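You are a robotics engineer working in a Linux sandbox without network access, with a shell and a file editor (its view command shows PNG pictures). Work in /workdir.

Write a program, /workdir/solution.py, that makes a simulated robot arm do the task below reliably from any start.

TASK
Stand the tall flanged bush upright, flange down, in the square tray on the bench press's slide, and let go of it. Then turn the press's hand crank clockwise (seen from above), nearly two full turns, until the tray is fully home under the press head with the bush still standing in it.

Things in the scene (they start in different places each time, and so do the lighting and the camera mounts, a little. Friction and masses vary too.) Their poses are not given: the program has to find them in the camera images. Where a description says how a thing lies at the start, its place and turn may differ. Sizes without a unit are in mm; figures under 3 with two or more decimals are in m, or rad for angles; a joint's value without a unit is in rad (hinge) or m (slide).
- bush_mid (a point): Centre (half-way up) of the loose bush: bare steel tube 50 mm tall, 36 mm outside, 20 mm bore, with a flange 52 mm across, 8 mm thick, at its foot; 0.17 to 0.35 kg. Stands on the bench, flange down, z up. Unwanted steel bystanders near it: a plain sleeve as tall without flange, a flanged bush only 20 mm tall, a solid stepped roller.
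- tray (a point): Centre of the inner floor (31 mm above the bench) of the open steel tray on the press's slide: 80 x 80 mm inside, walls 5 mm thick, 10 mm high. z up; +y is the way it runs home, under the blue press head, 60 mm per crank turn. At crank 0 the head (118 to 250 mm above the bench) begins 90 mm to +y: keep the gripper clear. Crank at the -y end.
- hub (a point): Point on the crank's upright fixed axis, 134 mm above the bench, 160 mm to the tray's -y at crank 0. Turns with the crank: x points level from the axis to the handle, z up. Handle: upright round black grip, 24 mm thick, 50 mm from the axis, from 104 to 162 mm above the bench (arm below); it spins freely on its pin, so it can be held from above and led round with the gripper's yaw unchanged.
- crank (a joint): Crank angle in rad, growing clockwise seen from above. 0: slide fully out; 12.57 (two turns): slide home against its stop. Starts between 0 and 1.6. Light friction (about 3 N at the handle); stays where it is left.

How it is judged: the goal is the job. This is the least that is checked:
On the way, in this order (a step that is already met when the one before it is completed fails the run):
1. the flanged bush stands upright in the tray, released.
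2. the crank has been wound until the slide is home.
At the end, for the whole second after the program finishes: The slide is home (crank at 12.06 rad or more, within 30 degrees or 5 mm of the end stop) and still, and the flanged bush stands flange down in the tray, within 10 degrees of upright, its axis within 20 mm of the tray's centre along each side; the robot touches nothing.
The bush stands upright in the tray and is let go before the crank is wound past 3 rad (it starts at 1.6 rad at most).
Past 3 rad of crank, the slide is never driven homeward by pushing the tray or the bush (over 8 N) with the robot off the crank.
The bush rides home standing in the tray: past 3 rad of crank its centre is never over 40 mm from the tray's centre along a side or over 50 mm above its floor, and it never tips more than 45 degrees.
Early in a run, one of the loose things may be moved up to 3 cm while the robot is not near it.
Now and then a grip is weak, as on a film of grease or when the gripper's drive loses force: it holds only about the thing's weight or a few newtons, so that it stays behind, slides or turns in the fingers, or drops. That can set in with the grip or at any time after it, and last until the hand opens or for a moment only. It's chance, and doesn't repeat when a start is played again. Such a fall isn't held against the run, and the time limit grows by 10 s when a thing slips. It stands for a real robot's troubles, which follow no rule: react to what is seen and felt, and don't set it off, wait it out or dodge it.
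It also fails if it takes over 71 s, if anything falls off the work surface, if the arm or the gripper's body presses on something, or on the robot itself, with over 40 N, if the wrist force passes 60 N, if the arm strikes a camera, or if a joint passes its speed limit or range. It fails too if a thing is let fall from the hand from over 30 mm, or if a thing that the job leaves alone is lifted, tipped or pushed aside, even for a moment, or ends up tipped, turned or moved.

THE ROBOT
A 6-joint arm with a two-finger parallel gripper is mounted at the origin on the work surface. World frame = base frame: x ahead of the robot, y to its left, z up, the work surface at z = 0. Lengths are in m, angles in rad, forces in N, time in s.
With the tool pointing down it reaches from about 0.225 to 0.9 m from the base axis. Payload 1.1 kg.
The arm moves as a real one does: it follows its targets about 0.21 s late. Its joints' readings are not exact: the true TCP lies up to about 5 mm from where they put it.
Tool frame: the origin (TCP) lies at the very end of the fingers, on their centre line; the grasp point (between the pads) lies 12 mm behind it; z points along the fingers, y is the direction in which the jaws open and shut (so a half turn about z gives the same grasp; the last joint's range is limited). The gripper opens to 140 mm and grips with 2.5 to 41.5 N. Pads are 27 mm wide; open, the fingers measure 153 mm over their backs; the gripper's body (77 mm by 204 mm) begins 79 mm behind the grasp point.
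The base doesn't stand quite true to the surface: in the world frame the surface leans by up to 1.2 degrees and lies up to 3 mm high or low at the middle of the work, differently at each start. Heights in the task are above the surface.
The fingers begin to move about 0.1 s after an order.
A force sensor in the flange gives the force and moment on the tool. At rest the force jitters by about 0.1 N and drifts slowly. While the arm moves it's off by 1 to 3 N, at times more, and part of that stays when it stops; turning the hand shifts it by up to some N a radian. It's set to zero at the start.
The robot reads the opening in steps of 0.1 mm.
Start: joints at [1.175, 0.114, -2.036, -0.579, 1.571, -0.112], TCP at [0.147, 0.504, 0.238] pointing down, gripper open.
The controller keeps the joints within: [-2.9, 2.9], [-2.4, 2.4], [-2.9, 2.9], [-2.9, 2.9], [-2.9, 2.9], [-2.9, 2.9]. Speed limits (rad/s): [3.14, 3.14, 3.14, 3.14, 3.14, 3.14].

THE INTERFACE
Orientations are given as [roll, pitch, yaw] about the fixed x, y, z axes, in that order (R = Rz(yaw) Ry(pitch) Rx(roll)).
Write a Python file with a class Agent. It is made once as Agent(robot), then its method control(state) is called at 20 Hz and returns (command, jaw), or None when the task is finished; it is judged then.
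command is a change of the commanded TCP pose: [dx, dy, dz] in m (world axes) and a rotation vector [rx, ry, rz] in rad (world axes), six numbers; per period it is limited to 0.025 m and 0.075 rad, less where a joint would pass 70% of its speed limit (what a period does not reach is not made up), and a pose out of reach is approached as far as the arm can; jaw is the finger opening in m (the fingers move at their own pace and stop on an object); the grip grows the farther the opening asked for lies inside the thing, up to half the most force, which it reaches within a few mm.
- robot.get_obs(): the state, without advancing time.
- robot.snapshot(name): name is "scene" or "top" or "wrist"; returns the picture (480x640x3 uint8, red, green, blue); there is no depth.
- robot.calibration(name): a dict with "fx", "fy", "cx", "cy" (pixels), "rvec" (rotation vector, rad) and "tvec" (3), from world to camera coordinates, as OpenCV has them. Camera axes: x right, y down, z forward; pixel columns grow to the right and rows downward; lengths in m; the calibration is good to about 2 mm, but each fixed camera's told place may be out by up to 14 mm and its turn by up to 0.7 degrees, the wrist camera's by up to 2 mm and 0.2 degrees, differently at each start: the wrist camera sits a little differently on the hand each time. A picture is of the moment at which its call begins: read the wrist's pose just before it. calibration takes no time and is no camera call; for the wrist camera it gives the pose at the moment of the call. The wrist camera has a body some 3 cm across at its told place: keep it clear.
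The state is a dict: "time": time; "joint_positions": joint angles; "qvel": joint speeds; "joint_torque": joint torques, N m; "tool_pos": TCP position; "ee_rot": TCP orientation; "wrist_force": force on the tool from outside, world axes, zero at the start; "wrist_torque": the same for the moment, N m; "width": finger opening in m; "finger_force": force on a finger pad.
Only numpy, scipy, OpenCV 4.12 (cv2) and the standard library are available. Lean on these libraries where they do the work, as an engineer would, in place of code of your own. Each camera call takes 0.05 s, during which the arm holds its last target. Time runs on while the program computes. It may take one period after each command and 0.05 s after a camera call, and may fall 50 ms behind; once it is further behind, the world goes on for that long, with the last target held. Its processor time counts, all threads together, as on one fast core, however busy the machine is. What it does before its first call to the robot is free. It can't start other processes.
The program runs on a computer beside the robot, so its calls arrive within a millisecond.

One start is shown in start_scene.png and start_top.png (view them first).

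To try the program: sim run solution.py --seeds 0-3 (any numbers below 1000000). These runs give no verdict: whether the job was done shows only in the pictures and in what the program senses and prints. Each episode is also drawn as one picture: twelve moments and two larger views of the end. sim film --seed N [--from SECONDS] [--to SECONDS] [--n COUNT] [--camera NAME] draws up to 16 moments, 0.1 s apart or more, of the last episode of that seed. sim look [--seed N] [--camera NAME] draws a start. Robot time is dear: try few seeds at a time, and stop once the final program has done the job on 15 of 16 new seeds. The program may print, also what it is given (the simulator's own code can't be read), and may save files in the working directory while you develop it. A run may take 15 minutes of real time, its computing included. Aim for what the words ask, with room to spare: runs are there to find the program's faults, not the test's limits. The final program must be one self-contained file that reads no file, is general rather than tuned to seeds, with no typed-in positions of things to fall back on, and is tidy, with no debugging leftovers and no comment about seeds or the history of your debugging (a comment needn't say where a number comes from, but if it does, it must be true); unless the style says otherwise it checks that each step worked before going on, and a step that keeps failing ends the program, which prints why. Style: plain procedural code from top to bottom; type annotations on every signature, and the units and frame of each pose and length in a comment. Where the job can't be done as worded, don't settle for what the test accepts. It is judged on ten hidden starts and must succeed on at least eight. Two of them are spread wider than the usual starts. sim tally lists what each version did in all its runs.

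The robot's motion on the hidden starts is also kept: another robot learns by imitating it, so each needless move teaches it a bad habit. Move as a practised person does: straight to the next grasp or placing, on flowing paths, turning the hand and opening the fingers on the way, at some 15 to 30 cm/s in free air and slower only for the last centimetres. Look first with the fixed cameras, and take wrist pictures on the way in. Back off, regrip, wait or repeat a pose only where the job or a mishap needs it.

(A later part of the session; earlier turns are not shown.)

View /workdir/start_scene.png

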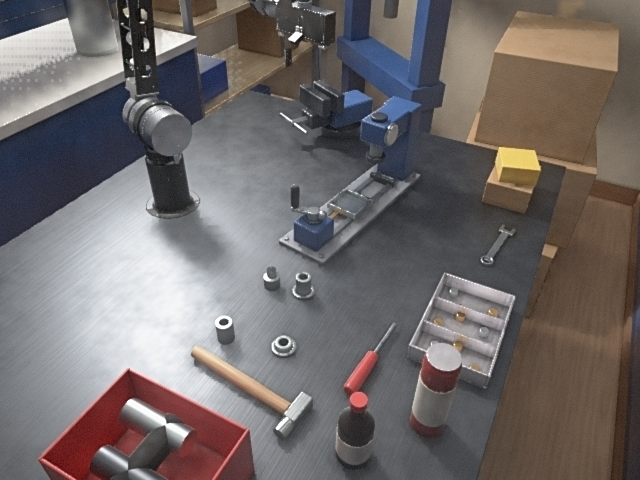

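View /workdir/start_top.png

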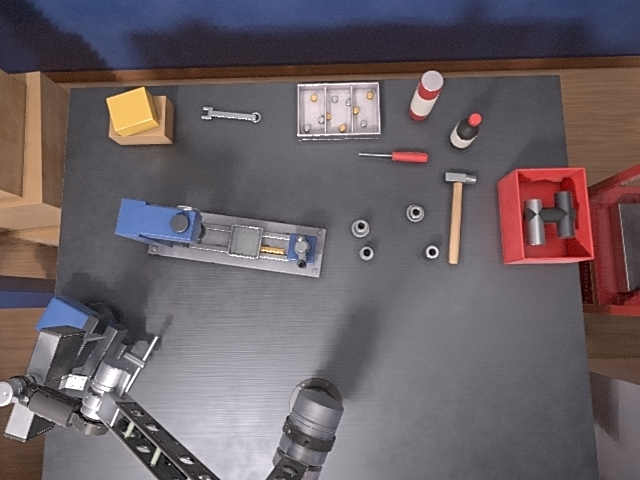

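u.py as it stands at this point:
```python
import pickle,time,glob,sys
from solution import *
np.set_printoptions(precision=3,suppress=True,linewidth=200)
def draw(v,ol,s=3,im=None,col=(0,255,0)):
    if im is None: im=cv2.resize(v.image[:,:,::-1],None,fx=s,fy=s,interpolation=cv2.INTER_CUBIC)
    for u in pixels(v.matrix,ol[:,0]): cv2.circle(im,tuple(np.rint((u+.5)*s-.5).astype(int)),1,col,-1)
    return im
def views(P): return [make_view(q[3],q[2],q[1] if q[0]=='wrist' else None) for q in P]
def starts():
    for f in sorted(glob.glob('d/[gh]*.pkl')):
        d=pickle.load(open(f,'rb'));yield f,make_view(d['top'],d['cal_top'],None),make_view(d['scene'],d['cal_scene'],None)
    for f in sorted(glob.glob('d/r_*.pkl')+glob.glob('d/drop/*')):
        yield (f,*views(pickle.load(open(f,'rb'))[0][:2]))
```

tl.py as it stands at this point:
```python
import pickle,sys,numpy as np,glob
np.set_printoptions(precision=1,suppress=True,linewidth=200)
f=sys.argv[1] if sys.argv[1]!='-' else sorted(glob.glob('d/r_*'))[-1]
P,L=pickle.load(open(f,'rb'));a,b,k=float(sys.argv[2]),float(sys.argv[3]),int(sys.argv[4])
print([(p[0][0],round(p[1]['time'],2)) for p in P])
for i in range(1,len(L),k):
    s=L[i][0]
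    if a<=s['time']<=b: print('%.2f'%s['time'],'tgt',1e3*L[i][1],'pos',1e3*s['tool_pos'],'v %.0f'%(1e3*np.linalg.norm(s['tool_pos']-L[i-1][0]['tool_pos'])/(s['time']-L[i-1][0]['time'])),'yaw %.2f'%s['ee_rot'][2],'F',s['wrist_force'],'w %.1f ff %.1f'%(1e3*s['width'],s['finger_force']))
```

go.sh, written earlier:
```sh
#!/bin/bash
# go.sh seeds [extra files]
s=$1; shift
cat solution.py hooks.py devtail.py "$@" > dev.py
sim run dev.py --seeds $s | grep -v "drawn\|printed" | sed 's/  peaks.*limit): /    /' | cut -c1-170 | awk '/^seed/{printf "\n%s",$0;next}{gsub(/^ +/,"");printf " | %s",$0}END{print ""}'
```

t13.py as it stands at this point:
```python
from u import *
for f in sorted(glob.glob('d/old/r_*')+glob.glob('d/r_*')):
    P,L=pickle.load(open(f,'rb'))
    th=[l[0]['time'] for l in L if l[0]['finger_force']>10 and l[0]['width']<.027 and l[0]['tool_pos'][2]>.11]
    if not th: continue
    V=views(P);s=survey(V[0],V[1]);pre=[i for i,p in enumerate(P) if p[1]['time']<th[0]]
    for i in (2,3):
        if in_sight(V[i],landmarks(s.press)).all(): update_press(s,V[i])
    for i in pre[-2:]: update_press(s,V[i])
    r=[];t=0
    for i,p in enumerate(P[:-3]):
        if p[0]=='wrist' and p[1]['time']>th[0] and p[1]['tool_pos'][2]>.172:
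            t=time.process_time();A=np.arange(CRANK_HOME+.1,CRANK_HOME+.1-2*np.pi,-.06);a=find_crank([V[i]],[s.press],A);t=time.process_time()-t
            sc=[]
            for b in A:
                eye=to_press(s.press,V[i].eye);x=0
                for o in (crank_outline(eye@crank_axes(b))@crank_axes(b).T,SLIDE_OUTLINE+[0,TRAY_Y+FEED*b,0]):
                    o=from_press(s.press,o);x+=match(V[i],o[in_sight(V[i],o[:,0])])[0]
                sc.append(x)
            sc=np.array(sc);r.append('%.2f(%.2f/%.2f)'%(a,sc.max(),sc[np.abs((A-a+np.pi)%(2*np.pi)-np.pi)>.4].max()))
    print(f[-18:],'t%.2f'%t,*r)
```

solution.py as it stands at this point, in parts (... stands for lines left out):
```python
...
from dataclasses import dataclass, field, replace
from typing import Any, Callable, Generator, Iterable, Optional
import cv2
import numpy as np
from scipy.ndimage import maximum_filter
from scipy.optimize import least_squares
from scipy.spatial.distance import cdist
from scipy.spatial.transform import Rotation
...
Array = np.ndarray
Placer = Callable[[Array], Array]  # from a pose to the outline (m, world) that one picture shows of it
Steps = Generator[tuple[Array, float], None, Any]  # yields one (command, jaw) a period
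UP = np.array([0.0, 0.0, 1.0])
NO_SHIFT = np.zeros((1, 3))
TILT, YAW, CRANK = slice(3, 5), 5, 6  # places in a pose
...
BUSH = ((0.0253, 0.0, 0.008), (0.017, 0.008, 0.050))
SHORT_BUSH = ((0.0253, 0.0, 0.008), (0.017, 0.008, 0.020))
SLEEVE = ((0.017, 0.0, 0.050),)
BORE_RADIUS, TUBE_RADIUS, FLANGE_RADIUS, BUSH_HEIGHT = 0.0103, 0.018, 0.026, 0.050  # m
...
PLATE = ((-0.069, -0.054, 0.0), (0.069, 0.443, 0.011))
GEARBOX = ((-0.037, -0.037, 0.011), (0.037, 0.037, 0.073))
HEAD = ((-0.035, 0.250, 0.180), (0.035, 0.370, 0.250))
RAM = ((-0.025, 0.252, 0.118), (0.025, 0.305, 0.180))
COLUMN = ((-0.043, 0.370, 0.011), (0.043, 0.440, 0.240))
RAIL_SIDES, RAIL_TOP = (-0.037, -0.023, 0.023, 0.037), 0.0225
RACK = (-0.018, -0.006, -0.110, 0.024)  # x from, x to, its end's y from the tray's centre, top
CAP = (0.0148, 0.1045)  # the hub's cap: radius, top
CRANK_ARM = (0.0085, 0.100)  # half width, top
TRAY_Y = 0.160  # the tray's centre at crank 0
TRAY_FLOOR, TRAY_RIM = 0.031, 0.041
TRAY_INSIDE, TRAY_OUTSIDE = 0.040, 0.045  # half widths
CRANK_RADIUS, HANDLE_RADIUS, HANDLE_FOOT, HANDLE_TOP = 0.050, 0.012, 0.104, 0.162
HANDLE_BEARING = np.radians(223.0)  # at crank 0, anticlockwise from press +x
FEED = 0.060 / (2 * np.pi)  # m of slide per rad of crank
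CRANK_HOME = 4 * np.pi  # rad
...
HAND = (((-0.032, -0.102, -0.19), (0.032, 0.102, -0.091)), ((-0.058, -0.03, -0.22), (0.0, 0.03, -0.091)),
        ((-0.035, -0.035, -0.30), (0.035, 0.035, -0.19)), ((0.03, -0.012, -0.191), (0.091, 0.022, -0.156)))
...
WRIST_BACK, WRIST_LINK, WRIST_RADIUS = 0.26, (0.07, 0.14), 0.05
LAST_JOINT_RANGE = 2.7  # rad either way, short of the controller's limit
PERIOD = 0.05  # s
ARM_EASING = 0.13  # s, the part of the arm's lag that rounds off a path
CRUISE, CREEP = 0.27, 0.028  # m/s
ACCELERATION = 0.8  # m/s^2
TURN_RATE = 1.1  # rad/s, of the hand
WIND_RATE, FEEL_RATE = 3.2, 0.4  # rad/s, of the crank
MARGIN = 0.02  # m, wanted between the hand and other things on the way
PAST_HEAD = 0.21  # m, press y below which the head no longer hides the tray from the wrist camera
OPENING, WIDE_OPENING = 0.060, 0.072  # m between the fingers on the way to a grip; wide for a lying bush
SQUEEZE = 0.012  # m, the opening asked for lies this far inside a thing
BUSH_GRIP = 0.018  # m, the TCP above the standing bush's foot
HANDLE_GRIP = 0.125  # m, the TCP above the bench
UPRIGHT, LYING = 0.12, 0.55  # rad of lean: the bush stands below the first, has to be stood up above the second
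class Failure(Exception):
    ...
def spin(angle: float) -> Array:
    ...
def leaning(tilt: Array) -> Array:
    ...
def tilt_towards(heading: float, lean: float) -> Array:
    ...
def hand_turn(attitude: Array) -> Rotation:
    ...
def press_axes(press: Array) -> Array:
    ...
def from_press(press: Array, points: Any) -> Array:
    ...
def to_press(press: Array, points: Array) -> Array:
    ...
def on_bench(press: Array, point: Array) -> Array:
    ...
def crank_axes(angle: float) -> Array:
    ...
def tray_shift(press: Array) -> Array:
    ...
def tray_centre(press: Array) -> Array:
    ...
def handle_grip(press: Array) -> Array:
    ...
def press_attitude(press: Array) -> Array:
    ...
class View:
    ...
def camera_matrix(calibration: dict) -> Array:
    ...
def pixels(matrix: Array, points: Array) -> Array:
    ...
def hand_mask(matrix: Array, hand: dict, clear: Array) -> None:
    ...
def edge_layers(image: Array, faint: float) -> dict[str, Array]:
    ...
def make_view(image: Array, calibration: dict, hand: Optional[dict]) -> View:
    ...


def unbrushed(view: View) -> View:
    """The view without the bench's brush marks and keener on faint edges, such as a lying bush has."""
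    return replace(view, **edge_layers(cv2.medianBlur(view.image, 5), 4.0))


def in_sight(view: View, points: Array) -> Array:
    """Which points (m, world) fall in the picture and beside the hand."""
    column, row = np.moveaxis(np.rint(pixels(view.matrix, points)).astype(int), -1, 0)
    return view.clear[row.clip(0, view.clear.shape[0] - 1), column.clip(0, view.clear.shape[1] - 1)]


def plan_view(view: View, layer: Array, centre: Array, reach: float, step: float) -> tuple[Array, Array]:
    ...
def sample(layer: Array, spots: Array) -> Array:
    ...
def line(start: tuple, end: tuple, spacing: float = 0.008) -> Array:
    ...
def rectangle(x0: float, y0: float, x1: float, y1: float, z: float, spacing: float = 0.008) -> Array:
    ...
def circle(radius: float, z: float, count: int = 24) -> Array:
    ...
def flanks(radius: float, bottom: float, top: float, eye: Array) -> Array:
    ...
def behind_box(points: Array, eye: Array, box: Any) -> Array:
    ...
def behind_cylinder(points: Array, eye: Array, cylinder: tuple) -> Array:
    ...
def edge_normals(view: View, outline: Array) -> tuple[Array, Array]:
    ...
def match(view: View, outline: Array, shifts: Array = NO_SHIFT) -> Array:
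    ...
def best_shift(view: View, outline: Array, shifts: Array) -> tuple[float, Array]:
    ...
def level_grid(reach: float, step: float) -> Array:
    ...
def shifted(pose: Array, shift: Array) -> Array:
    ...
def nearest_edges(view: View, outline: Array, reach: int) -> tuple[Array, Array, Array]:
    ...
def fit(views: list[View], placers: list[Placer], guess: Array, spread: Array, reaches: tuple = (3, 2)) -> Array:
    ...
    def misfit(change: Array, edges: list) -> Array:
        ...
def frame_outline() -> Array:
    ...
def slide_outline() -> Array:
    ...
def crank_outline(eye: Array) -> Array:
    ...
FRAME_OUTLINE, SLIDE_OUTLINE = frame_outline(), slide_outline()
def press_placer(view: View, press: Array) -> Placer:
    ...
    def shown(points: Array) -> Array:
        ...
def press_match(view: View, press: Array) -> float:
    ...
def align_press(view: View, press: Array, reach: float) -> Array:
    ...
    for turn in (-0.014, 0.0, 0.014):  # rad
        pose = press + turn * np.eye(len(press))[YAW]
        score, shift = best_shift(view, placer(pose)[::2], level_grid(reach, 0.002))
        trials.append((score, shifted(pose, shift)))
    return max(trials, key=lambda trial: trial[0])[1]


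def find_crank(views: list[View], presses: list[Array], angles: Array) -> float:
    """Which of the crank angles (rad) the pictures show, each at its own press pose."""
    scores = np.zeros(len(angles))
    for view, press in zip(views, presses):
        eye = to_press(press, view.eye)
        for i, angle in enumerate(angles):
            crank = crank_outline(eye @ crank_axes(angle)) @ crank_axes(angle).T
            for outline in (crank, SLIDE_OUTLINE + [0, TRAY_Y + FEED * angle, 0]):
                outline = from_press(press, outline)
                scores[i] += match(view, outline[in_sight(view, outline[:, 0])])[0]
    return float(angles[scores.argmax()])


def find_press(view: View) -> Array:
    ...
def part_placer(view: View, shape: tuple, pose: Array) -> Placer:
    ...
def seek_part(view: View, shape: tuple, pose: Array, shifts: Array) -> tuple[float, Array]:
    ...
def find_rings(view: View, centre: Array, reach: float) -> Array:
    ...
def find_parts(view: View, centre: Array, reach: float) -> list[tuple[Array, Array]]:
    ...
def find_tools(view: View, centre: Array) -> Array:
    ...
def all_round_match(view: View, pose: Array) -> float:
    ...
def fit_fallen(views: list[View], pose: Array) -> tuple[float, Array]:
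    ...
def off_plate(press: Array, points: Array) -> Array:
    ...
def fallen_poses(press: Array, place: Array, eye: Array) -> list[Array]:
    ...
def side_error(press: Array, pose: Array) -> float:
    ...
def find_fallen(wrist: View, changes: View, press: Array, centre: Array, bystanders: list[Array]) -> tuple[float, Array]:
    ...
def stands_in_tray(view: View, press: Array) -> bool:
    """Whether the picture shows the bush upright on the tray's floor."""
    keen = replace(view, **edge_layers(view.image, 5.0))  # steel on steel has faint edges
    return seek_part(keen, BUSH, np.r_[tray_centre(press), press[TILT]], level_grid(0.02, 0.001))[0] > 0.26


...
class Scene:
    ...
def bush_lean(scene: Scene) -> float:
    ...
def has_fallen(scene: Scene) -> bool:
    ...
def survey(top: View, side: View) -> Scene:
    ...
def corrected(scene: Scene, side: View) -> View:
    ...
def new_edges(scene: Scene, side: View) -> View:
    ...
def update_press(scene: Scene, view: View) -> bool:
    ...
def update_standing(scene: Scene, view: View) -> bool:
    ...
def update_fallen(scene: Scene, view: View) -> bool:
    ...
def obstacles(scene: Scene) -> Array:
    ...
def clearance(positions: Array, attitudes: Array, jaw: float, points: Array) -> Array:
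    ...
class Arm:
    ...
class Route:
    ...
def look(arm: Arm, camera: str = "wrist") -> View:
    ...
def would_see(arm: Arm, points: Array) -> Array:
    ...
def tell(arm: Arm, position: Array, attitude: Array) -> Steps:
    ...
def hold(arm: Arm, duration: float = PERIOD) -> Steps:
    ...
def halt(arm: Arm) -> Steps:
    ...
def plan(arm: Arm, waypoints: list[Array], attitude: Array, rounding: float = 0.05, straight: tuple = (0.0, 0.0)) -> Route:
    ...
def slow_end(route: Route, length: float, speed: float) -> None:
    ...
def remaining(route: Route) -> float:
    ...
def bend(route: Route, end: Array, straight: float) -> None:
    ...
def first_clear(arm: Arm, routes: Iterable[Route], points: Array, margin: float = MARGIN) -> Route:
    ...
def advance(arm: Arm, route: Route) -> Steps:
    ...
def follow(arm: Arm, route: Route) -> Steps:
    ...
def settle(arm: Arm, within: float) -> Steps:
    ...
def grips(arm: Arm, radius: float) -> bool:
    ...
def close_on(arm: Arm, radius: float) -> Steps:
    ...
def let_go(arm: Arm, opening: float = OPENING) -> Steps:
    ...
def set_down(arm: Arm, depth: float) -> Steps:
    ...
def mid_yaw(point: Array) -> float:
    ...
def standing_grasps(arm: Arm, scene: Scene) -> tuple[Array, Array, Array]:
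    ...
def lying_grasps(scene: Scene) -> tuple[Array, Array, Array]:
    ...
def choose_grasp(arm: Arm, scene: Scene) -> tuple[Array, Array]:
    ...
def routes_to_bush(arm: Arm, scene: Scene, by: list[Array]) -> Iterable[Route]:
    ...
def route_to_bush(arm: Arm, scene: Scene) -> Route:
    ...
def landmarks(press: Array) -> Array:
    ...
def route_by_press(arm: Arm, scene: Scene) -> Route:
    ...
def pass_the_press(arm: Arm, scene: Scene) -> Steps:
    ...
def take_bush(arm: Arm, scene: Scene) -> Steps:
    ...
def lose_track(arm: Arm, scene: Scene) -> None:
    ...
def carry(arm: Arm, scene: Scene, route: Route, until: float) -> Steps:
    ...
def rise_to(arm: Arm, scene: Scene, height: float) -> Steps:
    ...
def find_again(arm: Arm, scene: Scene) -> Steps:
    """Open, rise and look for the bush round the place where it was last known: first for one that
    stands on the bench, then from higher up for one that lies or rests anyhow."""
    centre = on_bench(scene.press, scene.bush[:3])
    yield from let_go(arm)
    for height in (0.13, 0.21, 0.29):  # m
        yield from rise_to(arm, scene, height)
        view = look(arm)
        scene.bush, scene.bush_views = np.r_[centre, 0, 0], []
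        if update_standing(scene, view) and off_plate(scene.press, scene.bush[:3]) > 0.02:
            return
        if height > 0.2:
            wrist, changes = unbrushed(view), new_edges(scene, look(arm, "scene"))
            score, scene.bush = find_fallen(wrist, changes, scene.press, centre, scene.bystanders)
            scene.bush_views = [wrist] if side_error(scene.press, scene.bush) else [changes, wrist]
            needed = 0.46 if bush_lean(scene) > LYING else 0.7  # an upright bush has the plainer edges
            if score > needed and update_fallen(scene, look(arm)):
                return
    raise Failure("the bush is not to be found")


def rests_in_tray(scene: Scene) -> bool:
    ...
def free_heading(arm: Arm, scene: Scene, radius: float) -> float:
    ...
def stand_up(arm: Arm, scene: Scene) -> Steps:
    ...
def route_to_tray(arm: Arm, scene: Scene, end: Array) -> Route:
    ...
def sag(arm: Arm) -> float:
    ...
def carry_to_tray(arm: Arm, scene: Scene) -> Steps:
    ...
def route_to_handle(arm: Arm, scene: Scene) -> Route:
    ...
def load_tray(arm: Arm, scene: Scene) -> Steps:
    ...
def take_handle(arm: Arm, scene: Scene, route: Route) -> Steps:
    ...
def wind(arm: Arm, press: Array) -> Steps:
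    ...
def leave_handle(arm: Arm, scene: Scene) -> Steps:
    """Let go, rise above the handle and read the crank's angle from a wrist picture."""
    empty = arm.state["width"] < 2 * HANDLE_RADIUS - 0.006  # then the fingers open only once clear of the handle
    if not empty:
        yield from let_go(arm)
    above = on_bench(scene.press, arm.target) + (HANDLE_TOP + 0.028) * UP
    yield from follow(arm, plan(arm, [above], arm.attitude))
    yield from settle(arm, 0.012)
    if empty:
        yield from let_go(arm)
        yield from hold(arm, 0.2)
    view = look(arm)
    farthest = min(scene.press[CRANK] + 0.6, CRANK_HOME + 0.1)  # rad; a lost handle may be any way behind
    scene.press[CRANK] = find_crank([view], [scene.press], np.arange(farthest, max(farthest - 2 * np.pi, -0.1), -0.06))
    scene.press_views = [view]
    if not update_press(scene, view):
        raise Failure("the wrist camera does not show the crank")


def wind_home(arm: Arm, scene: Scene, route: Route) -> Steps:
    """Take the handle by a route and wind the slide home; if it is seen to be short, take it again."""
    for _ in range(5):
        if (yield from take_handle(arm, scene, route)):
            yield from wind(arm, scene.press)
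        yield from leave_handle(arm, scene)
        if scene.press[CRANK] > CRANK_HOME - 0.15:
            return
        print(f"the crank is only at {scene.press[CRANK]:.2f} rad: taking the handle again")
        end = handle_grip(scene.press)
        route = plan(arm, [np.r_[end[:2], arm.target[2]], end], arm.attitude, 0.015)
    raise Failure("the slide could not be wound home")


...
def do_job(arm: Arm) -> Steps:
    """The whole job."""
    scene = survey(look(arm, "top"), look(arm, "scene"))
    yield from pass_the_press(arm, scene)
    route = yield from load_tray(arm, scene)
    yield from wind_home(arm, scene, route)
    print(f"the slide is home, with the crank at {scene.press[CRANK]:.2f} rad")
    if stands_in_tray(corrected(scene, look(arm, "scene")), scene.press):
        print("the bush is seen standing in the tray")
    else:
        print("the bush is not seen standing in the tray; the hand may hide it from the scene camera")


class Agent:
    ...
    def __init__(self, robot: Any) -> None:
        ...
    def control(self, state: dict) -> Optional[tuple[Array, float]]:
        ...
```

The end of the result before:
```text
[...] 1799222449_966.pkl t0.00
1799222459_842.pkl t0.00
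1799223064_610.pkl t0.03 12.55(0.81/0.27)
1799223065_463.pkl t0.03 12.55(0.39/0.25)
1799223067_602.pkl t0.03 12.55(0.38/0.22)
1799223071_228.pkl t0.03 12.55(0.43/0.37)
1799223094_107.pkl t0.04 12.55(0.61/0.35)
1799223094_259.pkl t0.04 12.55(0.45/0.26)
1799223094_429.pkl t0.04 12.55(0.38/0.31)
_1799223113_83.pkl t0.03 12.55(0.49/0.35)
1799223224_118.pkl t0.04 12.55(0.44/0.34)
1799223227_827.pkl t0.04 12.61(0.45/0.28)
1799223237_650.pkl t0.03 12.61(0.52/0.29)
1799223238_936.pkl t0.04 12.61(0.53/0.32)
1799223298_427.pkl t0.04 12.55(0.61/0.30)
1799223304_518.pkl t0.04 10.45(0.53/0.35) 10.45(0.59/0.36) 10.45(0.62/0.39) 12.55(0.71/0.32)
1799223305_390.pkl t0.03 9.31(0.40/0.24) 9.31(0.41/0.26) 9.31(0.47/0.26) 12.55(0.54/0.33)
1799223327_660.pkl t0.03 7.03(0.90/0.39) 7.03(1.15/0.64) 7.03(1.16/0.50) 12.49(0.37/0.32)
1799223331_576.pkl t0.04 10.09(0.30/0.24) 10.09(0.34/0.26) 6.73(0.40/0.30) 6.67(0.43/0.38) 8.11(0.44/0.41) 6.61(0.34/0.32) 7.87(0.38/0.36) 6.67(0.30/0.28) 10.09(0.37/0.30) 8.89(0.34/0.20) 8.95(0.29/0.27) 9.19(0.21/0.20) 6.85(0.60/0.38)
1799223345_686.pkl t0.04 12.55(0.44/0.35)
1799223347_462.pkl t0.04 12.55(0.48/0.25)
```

```bash
cd /workdir && cat > t13.py <<'E'
from u import *
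def scores(v,press,A):
    sc=[]
    for b in A:
        eye=to_press(press,v.eye);x=[]
        for o in (crank_outline(eye@crank_axes(b))@crank_axes(b).T,SLIDE_OUTLINE+[0,TRAY_Y+FEED*b,0]):
            o=from_press(press,o);x.append(match(v,o[in_sight(v,o[:,0])])[0])
        sc.append(x)
    return np.array(sc)
A=np.arange(CRANK_HOME+.1,0,-.06)
def fmt(sc): a=A[sc.argmax()];return '%.2f(%.2f/%.2f)'%(a,sc.max(),sc[np.abs(A-a)>.4].max())
for f in sorted(glob.glob('d/old/r_17992230*')+glob.glob('d/old/r_17992232*')+glob.glob('d/r_*')):
    P,L=pickle.load(open(f,'rb'))
    th=[l[0]['time'] for l in L if l[0]['finger_force']>10 and l[0]['width']<.027 and l[0]['tool_pos'][2]>.11]
    if not th: continue
    V=views(P);s=survey(V[0],V[1]);pre=[i for i,p in enumerate(P) if p[1]['time']<th[0]]
    for i in (2,3):
        if in_sight(V[i],landmarks(s.press)).all(): update_press(s,V[i])
    for i in pre[-2:]: update_press(s,V[i])
    print(f[-18:])
    last=-9
    for i,p in enumerate(P[:-3]):
        if p[0]=='wrist' and p[1]['time']>th[0] and p[1]['tool_pos'][2]>.172 and p[1]['time']>last+1.5:
            last=p[1]['time']
            a=scores(V[i],s.press,A);k=scores(replace(V[i],**edge_layers(V[i].image,4.)),s.press,A)
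            r=[fmt(a.sum(1)),fmt(k.sum(1)),fmt(k[:,0]+.5*k[:,1])]
            if P[i+1][0]=='scene':
                c=corrected(s,V[i+1]);b=scores(replace(c,**edge_layers(c.image,4.)),s.press,A);r+=[fmt(b.sum(1)),fmt(k.sum(1)+b.sum(1))]
            print('    ',*r)
E
python3 t13.py
```

```text
1799223064_610.pkl
     12.55(0.81/0.52) 12.55(0.92/0.67) 12.55(0.88/0.69) 12.55(0.89/0.57) 12.55(1.81/1.24)
1799223065_463.pkl
     0.01(0.60/0.45) 0.01(0.74/0.60) 0.01(0.73/0.60) 12.49(0.89/0.56) 12.55(1.43/1.31)
1799223067_602.pkl
     0.01(0.60/0.51) 0.01(0.85/0.72) 0.01(0.83/0.71) 12.61(1.18/0.91) 12.55(1.78/1.69)
1799223071_228.pkl
     6.25(0.47/0.43) 6.25(0.57/0.56) 12.55(0.56/0.52) 12.43(1.12/0.68) 12.55(1.60/1.17)
1799223094_107.pkl
     12.55(0.61/0.59) 12.55(0.78/0.72) 12.55(0.72/0.67) 12.61(1.02/0.85) 12.55(1.73/1.37)
1799223094_259.pkl
     0.01(0.57/0.45) 0.01(0.76/0.66) 0.01(0.77/0.68) 12.49(1.07/0.63) 12.55(1.58/1.10)
1799223094_429.pkl
     12.55(0.38/0.37) 12.55(0.48/0.45) 12.55(0.45/0.43) 12.55(1.00/0.72) 12.55(1.47/1.02)
1799223224_118.pkl
     0.01(0.52/0.48) 0.01(0.75/0.74) 0.01(0.77/0.68) 12.55(0.96/0.66) 12.55(1.66/1.36)
1799223227_827.pkl
     0.01(0.76/0.64) 0.01(0.94/0.77) 0.01(0.88/0.76) 12.55(1.04/0.73) 0.01(1.66/1.60)
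1799223237_650.pkl
     0.01(0.65/0.60) 0.01(0.82/0.76) 0.01(0.80/0.77) 12.55(0.99/0.69) 12.55(1.61/1.51)
1799223238_936.pkl
     0.01(0.73/0.66) 0.01(0.85/0.77) 0.01(0.84/0.77) 12.43(1.07/0.63) 12.55(1.72/1.46)
1799223298_427.pkl
     12.55(0.61/0.57) 12.55(0.79/0.70) 12.55(0.76/0.73) 12.61(0.76/0.69) 12.55(1.49/1.38)
1799223304_518.pkl
     10.45(0.53/0.39) 10.45(0.73/0.52) 10.45(0.63/0.53)
     12.55(0.71/0.61) 12.55(0.86/0.72) 12.55(0.82/0.75) 12.67(1.06/0.79) 12.55(1.92/1.41)
1799223305_390.pkl
     3.01(1.32/0.71) 3.01(1.54/0.93) 3.01(1.18/0.63)
     0.01(0.65/0.62) 6.31(0.77/0.76) 0.01(0.77/0.72) 12.55(1.39/0.94) 12.55(2.13/1.70)
1799223327_660.pkl
     7.03(0.90/0.42) 7.03(1.06/0.60) 7.03(0.87/0.58)
     6.25(0.40/0.37) 6.25(0.55/0.52) 6.25(0.50/0.47) 12.55(1.08/0.80) 12.55(1.55/1.21)
1799223331_576.pkl
     3.79(0.85/0.63) 3.79(1.17/0.73) 3.79(0.91/0.50)
     3.79(0.78/0.45) 3.79(1.01/0.52) 3.79(0.81/0.56)
     3.79(0.75/0.53) 3.79(0.96/0.61) 3.79(0.77/0.54)
     8.89(0.34/0.32) 2.59(0.39/0.38) 8.89(0.38/0.38)
     6.85(0.60/0.47) 6.85(0.76/0.65) 6.85(0.58/0.46) 6.73(0.79/0.61) 6.73(1.53/1.07)
1799223345_686.pkl
     6.31(0.64/0.61) 6.31(0.85/0.77) 6.31(0.81/0.76) 12.49(1.21/0.83) 12.55(1.79/1.57)
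1799223347_462.pkl
     6.25(0.49/0.48) 6.25(0.68/0.63) 6.25(0.67/0.64) 12.49(0.92/0.65) 12.55(1.52/1.29)
```

```bash
cd /workdir && python3 - <<'E'
s=open('solution.py').read()
def rep(a,b):
    global s
    assert s.count(a)==1,(s.count(a),a)
    s=s.replace(a,b)
rep('''def find_crank(views: list[View], presses: list[Array], angles: Array) -> float:
    """Which of the crank angles (rad) the pictures show, each at its own press pose."""
    scores = np.zeros(len(angles))
''','''def find_crank(views: list[View], presses: list[Array], angles: Array, head_start: Any = 0.0) -> float:
    """Which of the crank angles (rad) the pictures show, each at its own press pose; the likelier angles
    may have a head start in match."""
    scores = np.zeros(len(angles)) + head_start
''')
rep('''def in_sight(view''','''def keener(view: View) -> View:
    """The view keener on faint edges, such as those of steel on steel."""
    return replace(view, **edge_layers(view.image, 5.0))


def in_sight(view''')
rep('''    keen = replace(view, **edge_layers(view.image, 5.0))  # steel on steel has faint edges
    return seek_part(keen, BUSH,''','''    return seek_part(keener(view), BUSH,''')
rep('''    view = look(arm)
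    farthest = min(scene.press[CRANK] + 0.6, CRANK_HOME + 0.1)  # rad; a lost handle may be any way behind
    scene.press[CRANK] = find_crank([view], [scene.press], np.arange(farthest, max(farthest - 2 * np.pi, -0.1), -0.06))
    scene.press_views = [view]
    if not update_press(scene, view):
        raise Failure("the wrist camera does not show the crank")
''','''    wrist, side = look(arm), corrected(scene, look(arm, "scene"))
    angles = np.linspace(0, CRANK_HOME, 200)
    likely = np.abs(angles - scene.press[CRANK] + 0.7) < 1.3  # a lost handle lies behind the hand
    scene.press[CRANK] = find_crank([keener(wrist), keener(side)], [scene.press] * 2, angles, 0.5 * likely)
    scene.press_views = [wrist]
    if not update_press(scene, wrist):
        raise Failure("the wrist camera does not show the crank")
    return side
''')
rep('''    """Let go, rise above the handle and read the crank's angle from a wrist picture."""''','''    """Let go, rise above the handle and read the crank's angle from a wrist picture and the scene camera's,
    which shows the slide as well; returns the latter, corrected."""''')
rep('''    """Take the handle by a route and wind the slide home; if it is seen to be short, take it again."""''','''    """Take the handle by a route and wind the slide home; if it is seen to be short, take it again.
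    Returns the scene camera's picture of the end."""''')
rep('''        yield from leave_handle(arm, scene)
        if scene.press[CRANK] > CRANK_HOME - 0.15:
            return
''','''        side = yield from leave_handle(arm, scene)
        if scene.press[CRANK] > CRANK_HOME - 0.15:
            return side
''')
rep('''    yield from wind_home(arm, scene, route)
''','''    side = yield from wind_home(arm, scene, route)
''')
rep('''stands_in_tray(corrected(scene, look(arm, "scene")), scene.press):''','''stands_in_tray(side, scene.press):''')
open('solution.py','w').write(s)
E
mv d/r_* d/old/; ./go.sh 50,52,57 inject.py inject2.py d1.py
```

```text

seed 50: ran (26.82 s, 2.38 s of it while the program computed) | {'wrist_N': 27.17, 'joint_speed': 0.21} | drop at 2.3 | sag 7.0 | sag 7.0 | the bush is not in the hand | find_fallen (0.93, array([0.012, 0.176, 0.026]), array([0.02, 0.01])) | update_fallen (True, array([0.012, 0.176, 0.026]), array([0.02, 0.01])) | update_fallen (True, array([0.012, 0.177, 0.025]), array([0.02, 0.01])) | update_fallen (True, array([0.012, 0.177, 0.025]), array([0.02, 0.01])) | update_fallen (True, array([0.012, 0.177, 0.024]), array([0.02, 0.01])) | sag 1.0 | sag 1.0 | stands_in_tray (0.6, [1.0, -2.0]) | handle fault 1.0 0.0236 9 | the crank is only at 3.64 rad: taking the handle again | the slide is home, with the crank at 12.53 rad | stands_in_tray (0.33, [0.0, 3.0]) | the bush is seen standing in the tray | /workdir/d/r_1799224044_576.pkl
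seed 52: ran (26.07 s, 2.58 s of it while the program computed) | {'wrist_N': 52.36, 'joint_speed': 0.31} | drop at 1.8999999999999995 | sag 4.0 | sag 4.0 | the bush is not in the hand | find_fallen (0.95, array([0.016, 0.167, 0.032]), array([ 0.01, -0.  ])) | update_fallen (True, array([0.016, 0.168, 0.031]), array([0.02, 0.  ])) | update_fallen (True, array([0.016, 0.168, 0.029]), array([0.02, 0.  ])) | update_fallen (True, array([0.016, 0.168, 0.027]), array([0.01, 0.  ])) | update_fallen (True, array([0.016, 0.169, 0.026]), array([0.01, 0.01])) | sag 0.0 | sag 0.0 | stands_in_tray (0.58, [2.0, -1.0]) | handle fault 3.4 0.04 0.5 | the crank is only at 10.34 rad: taking the handle again | the slide is home, with the crank at 12.53 rad | stands_in_tray (0.47, [1.0, 1.0]) | the bush is seen standing in the tray | /workdir/d/r_1799224036_518.pkl
seed 57: ran (35.7 s, 0.9 s of it while the program computed) | {'wrist_N': 52.12, 'joint_speed': 0.59} | drop at 1.5 | sag 4.0 | the bush is not in the hand | find_fallen (0.58, array([-0.167,  0.004,  0.025]), array([-0.4 , -1.76])) | update_fallen (True, array([-0.167,  0.004,  0.026]), array([-0.39, -1.76])) | update_fallen (True, array([-0.167,  0.003,  0.027]), array([-0.39, -1.76])) | update_fallen (True, array([-0.166,  0.003,  0.028]), array([-0.39, -1.76])) | update_fallen (True, array([-0.166,  0.003,  0.029]), array([-0.39, -1.76])) | update_fallen (True, array([-0.167,  0.003,  0.028]), array([-0.4 , -1.75])) | update_fallen (True, array([-0.168,  0.004,  0.025]), array([-0.41, -1.74])) | update_fallen (True, array([-0.17 ,  0.004,  0.026]), array([-0.41, -1.67])) | the bush has fallen over: standing it up | free_heading -1.05 | sag 4.0 | sag 4.0 | stands_in_tray (0.61, [5.0, 0.0]) | handle fault 0.6 0.05 0.4 | the crank is only at 0.86 rad: taking the handle again | the slide is home, with the crank at 12.54 rad | stands_in_tray (0.46, [5.0, 0.0]) | the bush is seen standing in the tray | /workdir/d/r_1799224047_302.pkl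 | 3 run
```

```bash
cd /workdir && cat > pk.py <<'E'
import pickle,numpy as np,glob,sys,os
for f in sys.argv[1:]:
    P,L=pickle.load(open(f,'rb'))
    F=np.array([np.linalg.norm(l[0]['wrist_force']) for l in L]);i=F.argmax();t=L[i][0]['time']
    print(f,round(F[i],1),round(t,2));sys.stdout.flush()
    os.system('python3 tl.py %s %f %f 1 | tail -n +2 | cut -c1-140'%(f,t-.7,t+.3))
E
python3 pk.py d/r_1799224047_302.pkl d/r_1799224036_518.pkl
```

```text
d/r_1799224047_302.pkl 58.0 26.29
25.59 tgt [534.   33.2 126.9] pos [541.2  49.3 134.8] v 138 yaw -1.66 F [5.9 2.6 0.5] w 60.0 ff 0.0
25.64 tgt [534.   33.2 126.9] pos [540.4  44.3 133.8] v 103 yaw -1.66 F [ 6.8  1.9 -0.1] w 60.0 ff 0.0
25.69 tgt [534.   33.2 126.9] pos [539.8  40.9 133.1] v 71 yaw -1.66 F [6.4 2.5 0.6] w 60.0 ff 0.0
25.74 tgt [534.   33.2 126.9] pos [539.4  38.6 132.6] v 48 yaw -1.66 F [ 6.4  2.4 -0.3] w 60.0 ff 0.0
25.79 tgt [534.   33.2 126.9] pos [539.2  37.1 132.3] v 30 yaw -1.66 F [6.7 2.9 0. ] w 60.0 ff 0.0
25.84 tgt [534.   33.2 126.9] pos [539.   36.1 132.1] v 19 yaw -1.66 F [7.2 3.2 0.2] w 60.0 ff 0.0
25.89 tgt [534.   33.2 126.9] pos [538.9  35.5 132. ] v 13 yaw -1.66 F [7.  3.2 0.1] w 60.0 ff 0.0
25.94 tgt [534.   33.2 126.9] pos [538.7  35.1 131.8] v 9 yaw -1.66 F [ 7.1  3.  -0.3] w 60.0 ff 0.0
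25.99 tgt [534.   33.2 126.9] pos [538.6  34.9 131.6] v 7 yaw -1.66 F [ 6.9  3.  -0.1] w 60.0 ff 0.0
26.04 tgt [534.   33.2 126.9] pos [538.5  34.7 131.4] v 6 yaw -1.66 F [ 7.2  2.9 -0. ] w 60.0 ff 0.0
26.09 tgt [534.   33.2 126.9] pos [538.5  34.5 131.2] v 4 yaw -1.66 F [ 7.3  2.9 -0.1] w 60.0 ff 0.0
26.14 tgt [534.   33.2 126.9] pos [538.4  34.4 131.1] v 4 yaw -1.66 F [7.1 3.1 0.2] w 55.3 ff 0.0
26.19 tgt [534.   33.2 126.9] pos [538.4  34.3 131.1] v 3 yaw -1.66 F [7.1 2.6 0.1] w 46.5 ff 0.0
26.24 tgt [534.   33.2 126.9] pos [538.4  34.2 131. ] v 2 yaw -1.66 F [ 7.6  3.1 -0.1] w 36.4 ff 0.0
26.29 tgt [534.   33.2 126.9] pos [536.6  34.7 130.3] v 39 yaw -1.66 F [-37.5   7.   43.7] w 26.6 ff 21.4
26.34 tgt [534.   33.2 126.9] pos [534.8  35.  130.5] v 36 yaw -1.66 F [-33.8   6.4  39.5] w 23.0 ff 20.8
26.39 tgt [534.3  35.1 130.6] pos [534.3  35.1 130.6] v 11 yaw -1.66 F [-19.7   5.8  25.8] w 22.6 ff 20.8
26.44 tgt [534.3  35.1 130.6] pos [534.3  35.  130.6] v 0 yaw -1.66 F [-19.9   5.9  26.1] w 22.6 ff 20.8
26.49 tgt [534.3  35.1 130.6] pos [534.3  35.1 130.6] v 1 yaw -1.66 F [-19.5   5.4  25.4] w 22.6 ff 20.8
26.54 tgt [534.3  35.1 130.6] pos [534.2  35.1 130.7] v 3 yaw -1.66 F [-13.9   3.9  18.5] w 22.6 ff 20.7
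26.59 tgt [534.3  35.1 132.6] pos [535.2  34.9 131.3] v 24 yaw -1.66 F [ 6.1  2.1 -0.2] w 27.4 ff 0.0
d/r_1799224036_518.pkl 57.3 6.44
5.74 tgt [540.1 121.   94.1] pos [483.4  84.2  95.5] v 263 yaw -1.82 F [ 1.   0.3 -4.1] w 35.9 ff 20.7
5.79 tgt [562.3 131.1  91.4] pos [493.8  92.3  95.4] v 263 yaw -1.82 F [ 0.8  0.3 -3.8] w 35.9 ff 20.7
5.89 tgt [573.5 136.1  88.7] pos [515.5 106.1  95.3] v 257 yaw -1.82 F [ 2.4  1.9 -2.5] w 35.9 ff 20.7
5.94 tgt [580.4 139.3  85.3] pos [525.4 111.7  94.9] v 227 yaw -1.82 F [ 1.2  1.2 -3.2] w 35.9 ff 20.7
5.99 tgt [584.9 141.3  81.3] pos [536.4 117.4  94.2] v 249 yaw -1.82 F [ 0.6  0.4 -2.5] w 35.9 ff 20.7
6.04 tgt [587.1 142.3  76.6] pos [548.2 123.   93. ] v 263 yaw -1.82 F [ 2.1  0.3 -2.3] w 35.9 ff 20.7
6.09 tgt [587.4 142.4  69.2] pos [559.  128.1  91.1] v 241 yaw -1.82 F [ 2.9  1.  -1.7] w 35.9 ff 20.7
6.14 tgt [587.4 142.4  62.5] pos [568.1 132.2  88.6] v 206 yaw -1.82 F [ 3.6  0.9 -0.7] w 38.3 ff 0.0
6.19 tgt [587.5 142.5  58.2] pos [575.  135.5  85.4] v 166 yaw -1.82 F [ 3.5  1.2 -0.1] w 39.5 ff 0.0
6.24 tgt [587.5 142.5  56.3] pos [579.5 137.5  81. ] v 134 yaw -1.82 F [ 1.4 -3.4  5.7] w 39.7 ff 2.9
6.29 tgt [587.5 142.5  54.9] pos [584.7 139.6  78. ] v 127 yaw -1.82 F [-3.9 -2.8 31.1] w 39.9 ff 17.0
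6.34 tgt [587.5 142.5  54.3] pos [591.2 140.5  77.6] v 130 yaw -1.82 F [-2.5 -2.6 30.2] w 35.1 ff 15.3
6.39 tgt [587.5 142.5  77.4] pos [596.1 140.7  77.4] v 99 yaw -1.82 F [-4.  -4.5 40.1] w 28.2 ff 19.6
6.44 tgt [587.5 142.5  77.4] pos [599.2 141.3  77.3] v 63 yaw -1.82 F [-15.1  -4.7  55.1] w 25.3 ff 27.6
6.49 tgt [587.5 142.5  77.4] pos [599.9 141.4  77.5] v 14 yaw -1.82 F [-10.3  -3.9  40.8] w 24.3 ff 20.5
6.54 tgt [587.5 142.5  77.4] pos [598.1 141.5  77.8] v 36 yaw -1.82 F [ 8.3 -0.6 14.6] w 24.2 ff 7.1
6.59 tgt [587.5 142.5  77.4] pos [595.3 142.2  78. ] v 56 yaw -1.82 F [ 0.5  1.7 11.8] w 28.9 ff 6.0
6.64 tgt [587.5 142.5  77.4] pos [592.7 142.6  78.2] v 54 yaw -1.82 F [-3.5  2.5 11.8] w 37.6 ff 6.4
6.69 tgt [587.5 142.5  79.4] pos [591.5 142.9  79.2] v 32 yaw -1.82 F [-3.1  1.9 11.4] w 47.7 ff 5.5
6.74 tgt [587.5 142.5  83.4] pos [590.9 143.   80. ] v 20 yaw -1.82 F [-0.9  2.   6.8] w 55.6 ff 3.2
```

```bash
cd /workdir && cat > drift.py <<'E'
import pickle,numpy as np,glob,sys
from scipy.spatial.transform import Rotation as R
from solution import hand_turn
np.set_printoptions(precision=1,suppress=True,linewidth=200)
def resid(L):
    t=np.array([l[0]['time'] for l in L]);pos=np.array([l[0]['tool_pos'] for l in L]);tt=np.array([l[3] for l in L]);tg=np.array([l[1] for l in L])
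    T=np.arange(0,t[-1],.005);i=np.clip(np.searchsorted(tt,T-.115+.025)-1,0,None);u=tg[i];y=u.copy()
    for k in range(1,len(T)): y[k]=y[k-1]+(u[k]-y[k-1])*.005/.117
    return t,pos-np.stack([np.interp(t,T,a) for a in y.T],1)
if len(sys.argv)>1:
    P,L=pickle.load(open(sys.argv[1],'rb'));t,r=resid(L)
    for k in range(0,len(t),6): print('%.2f'%t[k],1e3*r[k],'tgt',1e3*L[k][1],'rot',np.degrees((R.from_euler('xyz',L[k][0]['ee_rot'])*hand_turn(L[k][2]).inv()).as_rotvec()),'qv %.1f'%np.abs(L[k][0]['qvel']).max())
else:
  for f in sorted(glob.glob('d/old/r_179922[34]*')+glob.glob('d/r_*')):
    P,L=pickle.load(open(f,'rb'));t,r=resid(L);j=np.array([l[4] for l in L]);ks=np.nonzero((j[1:]<.03)&(j[:-1]>.03))[0]+3
    print(f[-18:],*[1e3*r[k] for k in ks])
E
python3 drift.py; python3 drift.py d/r_1799224047_302.pkl | awk '$1>8 && $1<27'
```

```text
1799223064_610.pkl [-0.   0.5  1.9] [0.4 1.6 1.6]
1799223065_463.pkl [0.2 0.1 2.3] [0.5 1.7 1.7]
1799223067_602.pkl [0.4 0.8 1.7] [0.4 1.6 1.1]
1799223071_228.pkl [0.1 0.4 1.6] [0.7 1.7 1.4]
1799223094_107.pkl [0.2 1.3 1.4] [0.1 1.7 0.8]
1799223094_259.pkl [-0.3 -0.3  1.8] [0.5 1.6 1.2]
1799223094_429.pkl [-0.1  0.6  1.5] [0.1 1.8 1.2]
_1799223113_83.pkl [0.  0.4 1.9] [0.3 0.7 0.5] [0.4 1.8 1.3]
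1799223224_118.pkl [0.1 0.5 2.2] [0.8 1.  1.8] [0.5 1.5 1.1]
1799223227_827.pkl [-0.1  0.3  2.1] [0.3 1.4 0.9] [0.8 1.5 1.5]
1799223237_650.pkl [0.  0.4 2. ] [1.6 1.5 4. ] [2.2 0.9 3.8] [1.9 2.1 3.7]
1799223238_936.pkl [0.  0.3 2.3] [0.8 0.7 1.9] [0.1 0.1 3.1] [0.5 1.7 3.5]
1799223298_427.pkl [0.3 0.4 2.1] [0.3 1.7 1.6]
1799223304_518.pkl [0.2 0.5 1.7] [0.7 1.3 1.3] [0.2 0.7 0.7]
1799223305_390.pkl [-0.1  0.5  2. ] [0.4 1.  1.5] [0.7 1.6 1.6] [0.3 0.6 1.3]
1799223327_660.pkl [0.3 0.8 1.2] [0.1 1.3 0.8] [0.3 0.6 1.4]
1799223331_576.pkl [0.2 0.3 1.9] [0.3 0.7 1. ] [-0.2  1.2  0.7] [0.4 0.5 0.7] [0.4 0.9 1. ] [0.3 0.6 0.8] [0.4 0.5 1.1]
1799223345_686.pkl [0.  0.4 2.3] [1.  0.3 2.3] [0.7 0.5 1.1] [0.5 1.6 1.2]
1799223347_462.pkl [-0.6  0.7  1.9] [1.  1.4 1.8] [0.7 0.5 0.6] [0.7 1.6 1.3]
1799223517_302.pkl [0.1 0.2 2. ]
1799224036_518.pkl [0.2 0.5 1.6] [0.2 0.2 1. ] [0.8 1.5 1.6] [0.4 0.7 1. ]
1799224044_576.pkl [0.2 0.3 1.9] [0.2 0.6 1.1] [-0.2  1.2  0.7] [0.3 0.8 1. ]
1799224047_302.pkl [0.1 0.2 2. ] [1.3 1.  3.2] [ 4.2 -0.1  4.1] [4.4 1.1 4.3] [4.5 0.7 4.6]
8.04 [ 1.4  0.6 -1.1] tgt [479.4  76.  212.2] rot [ 0.  -0.2 -0. ] qv 0.3
9.19 [3.7 0.9 3.3] tgt [446.1  72.1 184.5] rot [  1.4   3.3 -11.8] qv 0.6
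9.54 [4.2 1.1 3.1] tgt [409.5  67.8 154.3] rot [  3.    3.8 -13.9] qv 0.9
9.89 [4.9 1.2 3.6] tgt [374.3  63.4 122.6] rot [  4.4   3.3 -13.7] qv 1.1
10.24 [5.9 1.5 5.9] tgt [365.2  58.9  76. ] rot [  6.   3. -14.] qv 1.7
10.59 [3.5 1.2 3.7] tgt [371.5  57.6  57.2] rot [ 4.   1.8 -7.9] qv 1.3
10.89 [1.1 1.4 3.1] tgt [377.2  56.3  45.1] rot [ 0.6  0.4 -1.1] qv 0.3
11.19 [1.5 1.4 4. ] tgt [382.9  55.   32.9] rot [ 0.2  0.1 -0.5] qv 0.2
11.49 [1.4 1.1 3.6] tgt [388.7  53.7  20.8] rot [ 0.2  0.1 -0.5] qv 0.2
11.79 [1.3 1.  3.2] tgt [390.8  53.3  16.3] rot [ 0.2  0.1 -0.5] qv 0.1
12.09 [1.6 0.9 3. ] tgt [390.8  53.3  18.3] rot [ 0.2  0.1 -0.5] qv 0.0
12.39 [ 1.5  1.  -1.5] tgt [390.7  53.2  71.8] rot [ 0.2  0.4 -0.5] qv 0.6
12.69 [ 4.7  2.3 -1.3] tgt [369.8  23.1 119.1] rot [ 0.1 -0.  -0.3] qv 1.1
12.99 [6.4 4.6 2.6] tgt [323.7 -43.2 121.2] rot [-4.  -3.8  7.7] qv 0.8
13.29 [8.6 3.7 3.6] tgt [ 277.5 -109.7  120.8] rot [-3.8 -4.1  9. ] qv 1.3
13.59 [8.4 4.4 3.2] tgt [ 231.3 -176.2  120.3] rot [-2.8 -4.4  9.2] qv 1.1
13.89 [8.7 5.2 3.1] tgt [ 185.1 -242.8  119.8] rot [-1.7 -4.7  9.1] qv 0.7
14.19 [8.4 4.7 4.4] tgt [ 160.6 -277.9  112.7] rot [-0.1 -0.4  0.6] qv 0.5
14.49 [4.3 2.5 3.8] tgt [ 160.5 -278.   102.3] rot [-7.1 -4.  -0.5] qv 0.1
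14.79 [4.1 0.3 4. ] tgt [ 160.5 -278.    87. ] rot [-13.1  -7.3  -0.6] qv 1.3
15.09 [ 4.3 -0.1  4.1] tgt [ 160.5 -278.    71.7] rot [-13.7  -7.5  -0.5] qv 1.2
15.39 [ 4.3 -0.1  4.3] tgt [ 160.5 -278.    49.6] rot [-10.7  -5.6  -0.3] qv 1.1
15.69 [4.3 0.  4.1] tgt [ 160.5 -278.    39.4] rot [-1.1 -0.1 -0.2] qv 0.2
15.99 [4.3 0.3 4.5] tgt [ 160.5 -278.    39.4] rot [-0.2  0.5 -0.2] qv 0.0
16.29 [4.2 0.7 4.5] tgt [ 160.5 -278.    33.8] rot [-0.   0.6 -0.2] qv 0.0
16.59 [4.6 0.  4.6] tgt [ 160.5 -278.    25.4] rot [-0.1  0.6 -0.2] qv 0.1
16.89 [4.3 0.5 4.5] tgt [ 160.5 -278.    17. ] rot [-0.   0.6 -0.2] qv 0.1
17.19 [4.1 0.7 2.7] tgt [ 160.5 -278.    26.8] rot [-0.   0.6 -0.1] qv 0.1
17.49 [4.1 1.  3.7] tgt [ 162.3 -281.    31.7] rot [-0.   0.6 -0.1] qv 0.0
17.79 [3.6 1.8 1.4] tgt [ 171.8 -297.5   59.3] rot [ 9.9  6.3 -0.3] qv 0.4
18.09 [5.2 0.3 2. ] tgt [ 174.1 -301.5   87.3] rot [13.3  8.2 -0.3] qv 0.9
18.39 [ 6.  -1.1  2.5] tgt [ 168.8 -292.3  114.1] rot [13.6  8.2 -0.4] qv 1.1
18.69 [ 6.1 -1.3  2.7] tgt [ 165.  -285.8  129.7] rot [ 7.4  4.4 -0.5] qv 1.0
19.09 [ 5.3 -0.9  6.6] tgt [ 165.3 -281.4  103.1] rot [ 0.1  0.3 11.2] qv 0.5
19.44 [ 4.7 -1.8  8. ] tgt [ 165.5 -278.9   55.6] rot [-0.1  0.1 15.1] qv 1.2
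19.74 [ 4.9 -2.1  8.5] tgt [ 165.6 -278.7   15.8] rot [0.1 0.  1.3] qv 1.0
20.04 [ 4.1 -0.1  4. ] tgt [ 165.6 -278.7   14.1] rot [ 0.4  0.1 -0.5] qv 0.2
20.34 [ 4.5 -0.2  4.8] tgt [ 165.7 -278.7   16.1] rot [ 0.1  0.  -0.5] qv 0.0
20.64 [ 3.3  3.1 -0.2] tgt [ 166.7 -277.4   64.4] rot [ 0.8  0.3 -0.6] qv 0.7
20.94 [ 2.9 -1.   0.5] tgt [ 202.2 -234.7   92.6] rot [ 0.3  0.1 -0.7] qv 0.8
21.29 [ 1.3 -5.3  3.6] tgt [ 262.5 -162.    97.5] rot [ 0.2  0.1 -0.7] qv 0.9
21.59 [ 0.3 -4.3  3.6] tgt [314.3 -99.7  97.9] rot [ 0.3  0.1 -0.6] qv 0.9
21.89 [-0.2 -4.8  3.7] tgt [366.1 -37.4  98.4] rot [ 0.3  0.2 -0.5] qv 0.8
22.19 [-0.7 -5.1  3.7] tgt [420.3  22.7  98.8] rot [ 0.3  0.2 -0.5] qv 0.6
22.49 [-1.1 -5.   3.6] tgt [477.6  80.   99.3] rot [ 0.3  0.2 -0.5] qv 0.5
22.79 [-1.3 -4.8  3.5] tgt [535.3 136.7  99.7] rot [ 0.3  0.3 -0.5] qv 0.6
23.14 [-1.4 -4.5  3.7] tgt [592.8 193.2  89.5] rot [ 0.3  0.3 -0.5] qv 0.7
23.44 [ 1.5 -0.6  5.7] tgt [596.4 196.8  61.3] rot [ 0.3  0.3 -0.5] qv 0.3
23.74 [3.3 0.1 4.2] tgt [596.4 196.8  53.2] rot [ 0.3  0.2 -0.6] qv 0.1
24.04 [4.7 0.6 5.1] tgt [596.4 196.8  44.8] rot [ 0.3  0.  -0.6] qv 0.1
24.34 [4.9 0.8 3.1] tgt [596.4 196.8  61.4] rot [ 0.3  0.  -0.5] qv 0.0
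24.64 [ 3.4  0.5 -0.2] tgt [592.1 189.3 111.6] rot [ 0.2  0.3 -0.5] qv 0.3
24.99 [8.5 6.8 4.2] tgt [551.5 117.5 134.6] rot [ 0.3 -0.2 -0.3] qv 0.4
25.39 [7.2 6.3 6.4] tgt [534.4  37.3 127.8] rot [ 0.3 -0.1 -0.4] qv 0.4
25.69 [5.1 2.6 5.3] tgt [534.   33.2 126.9] rot [ 0.2  0.  -0.5] qv 0.1
25.99 [4.5 1.3 4.6] tgt [534.   33.2 126.9] rot [ 0.3  0.  -0.5] qv 0.0
26.29 [2.5 1.4 3.4] tgt [534.   33.2 126.9] rot [ 0.4  0.3 -0.5] qv 0.1
26.59 [1.  0.5 2.1] tgt [534.3  35.1 132.6] rot [ 0.3  0.4 -0.5] qv 0.1
26.89 [ 3.3  0.1 -0.1] tgt [534.8  35.4 178.9] rot [ 0.3  0.4 -0.6] qv 0.3
```

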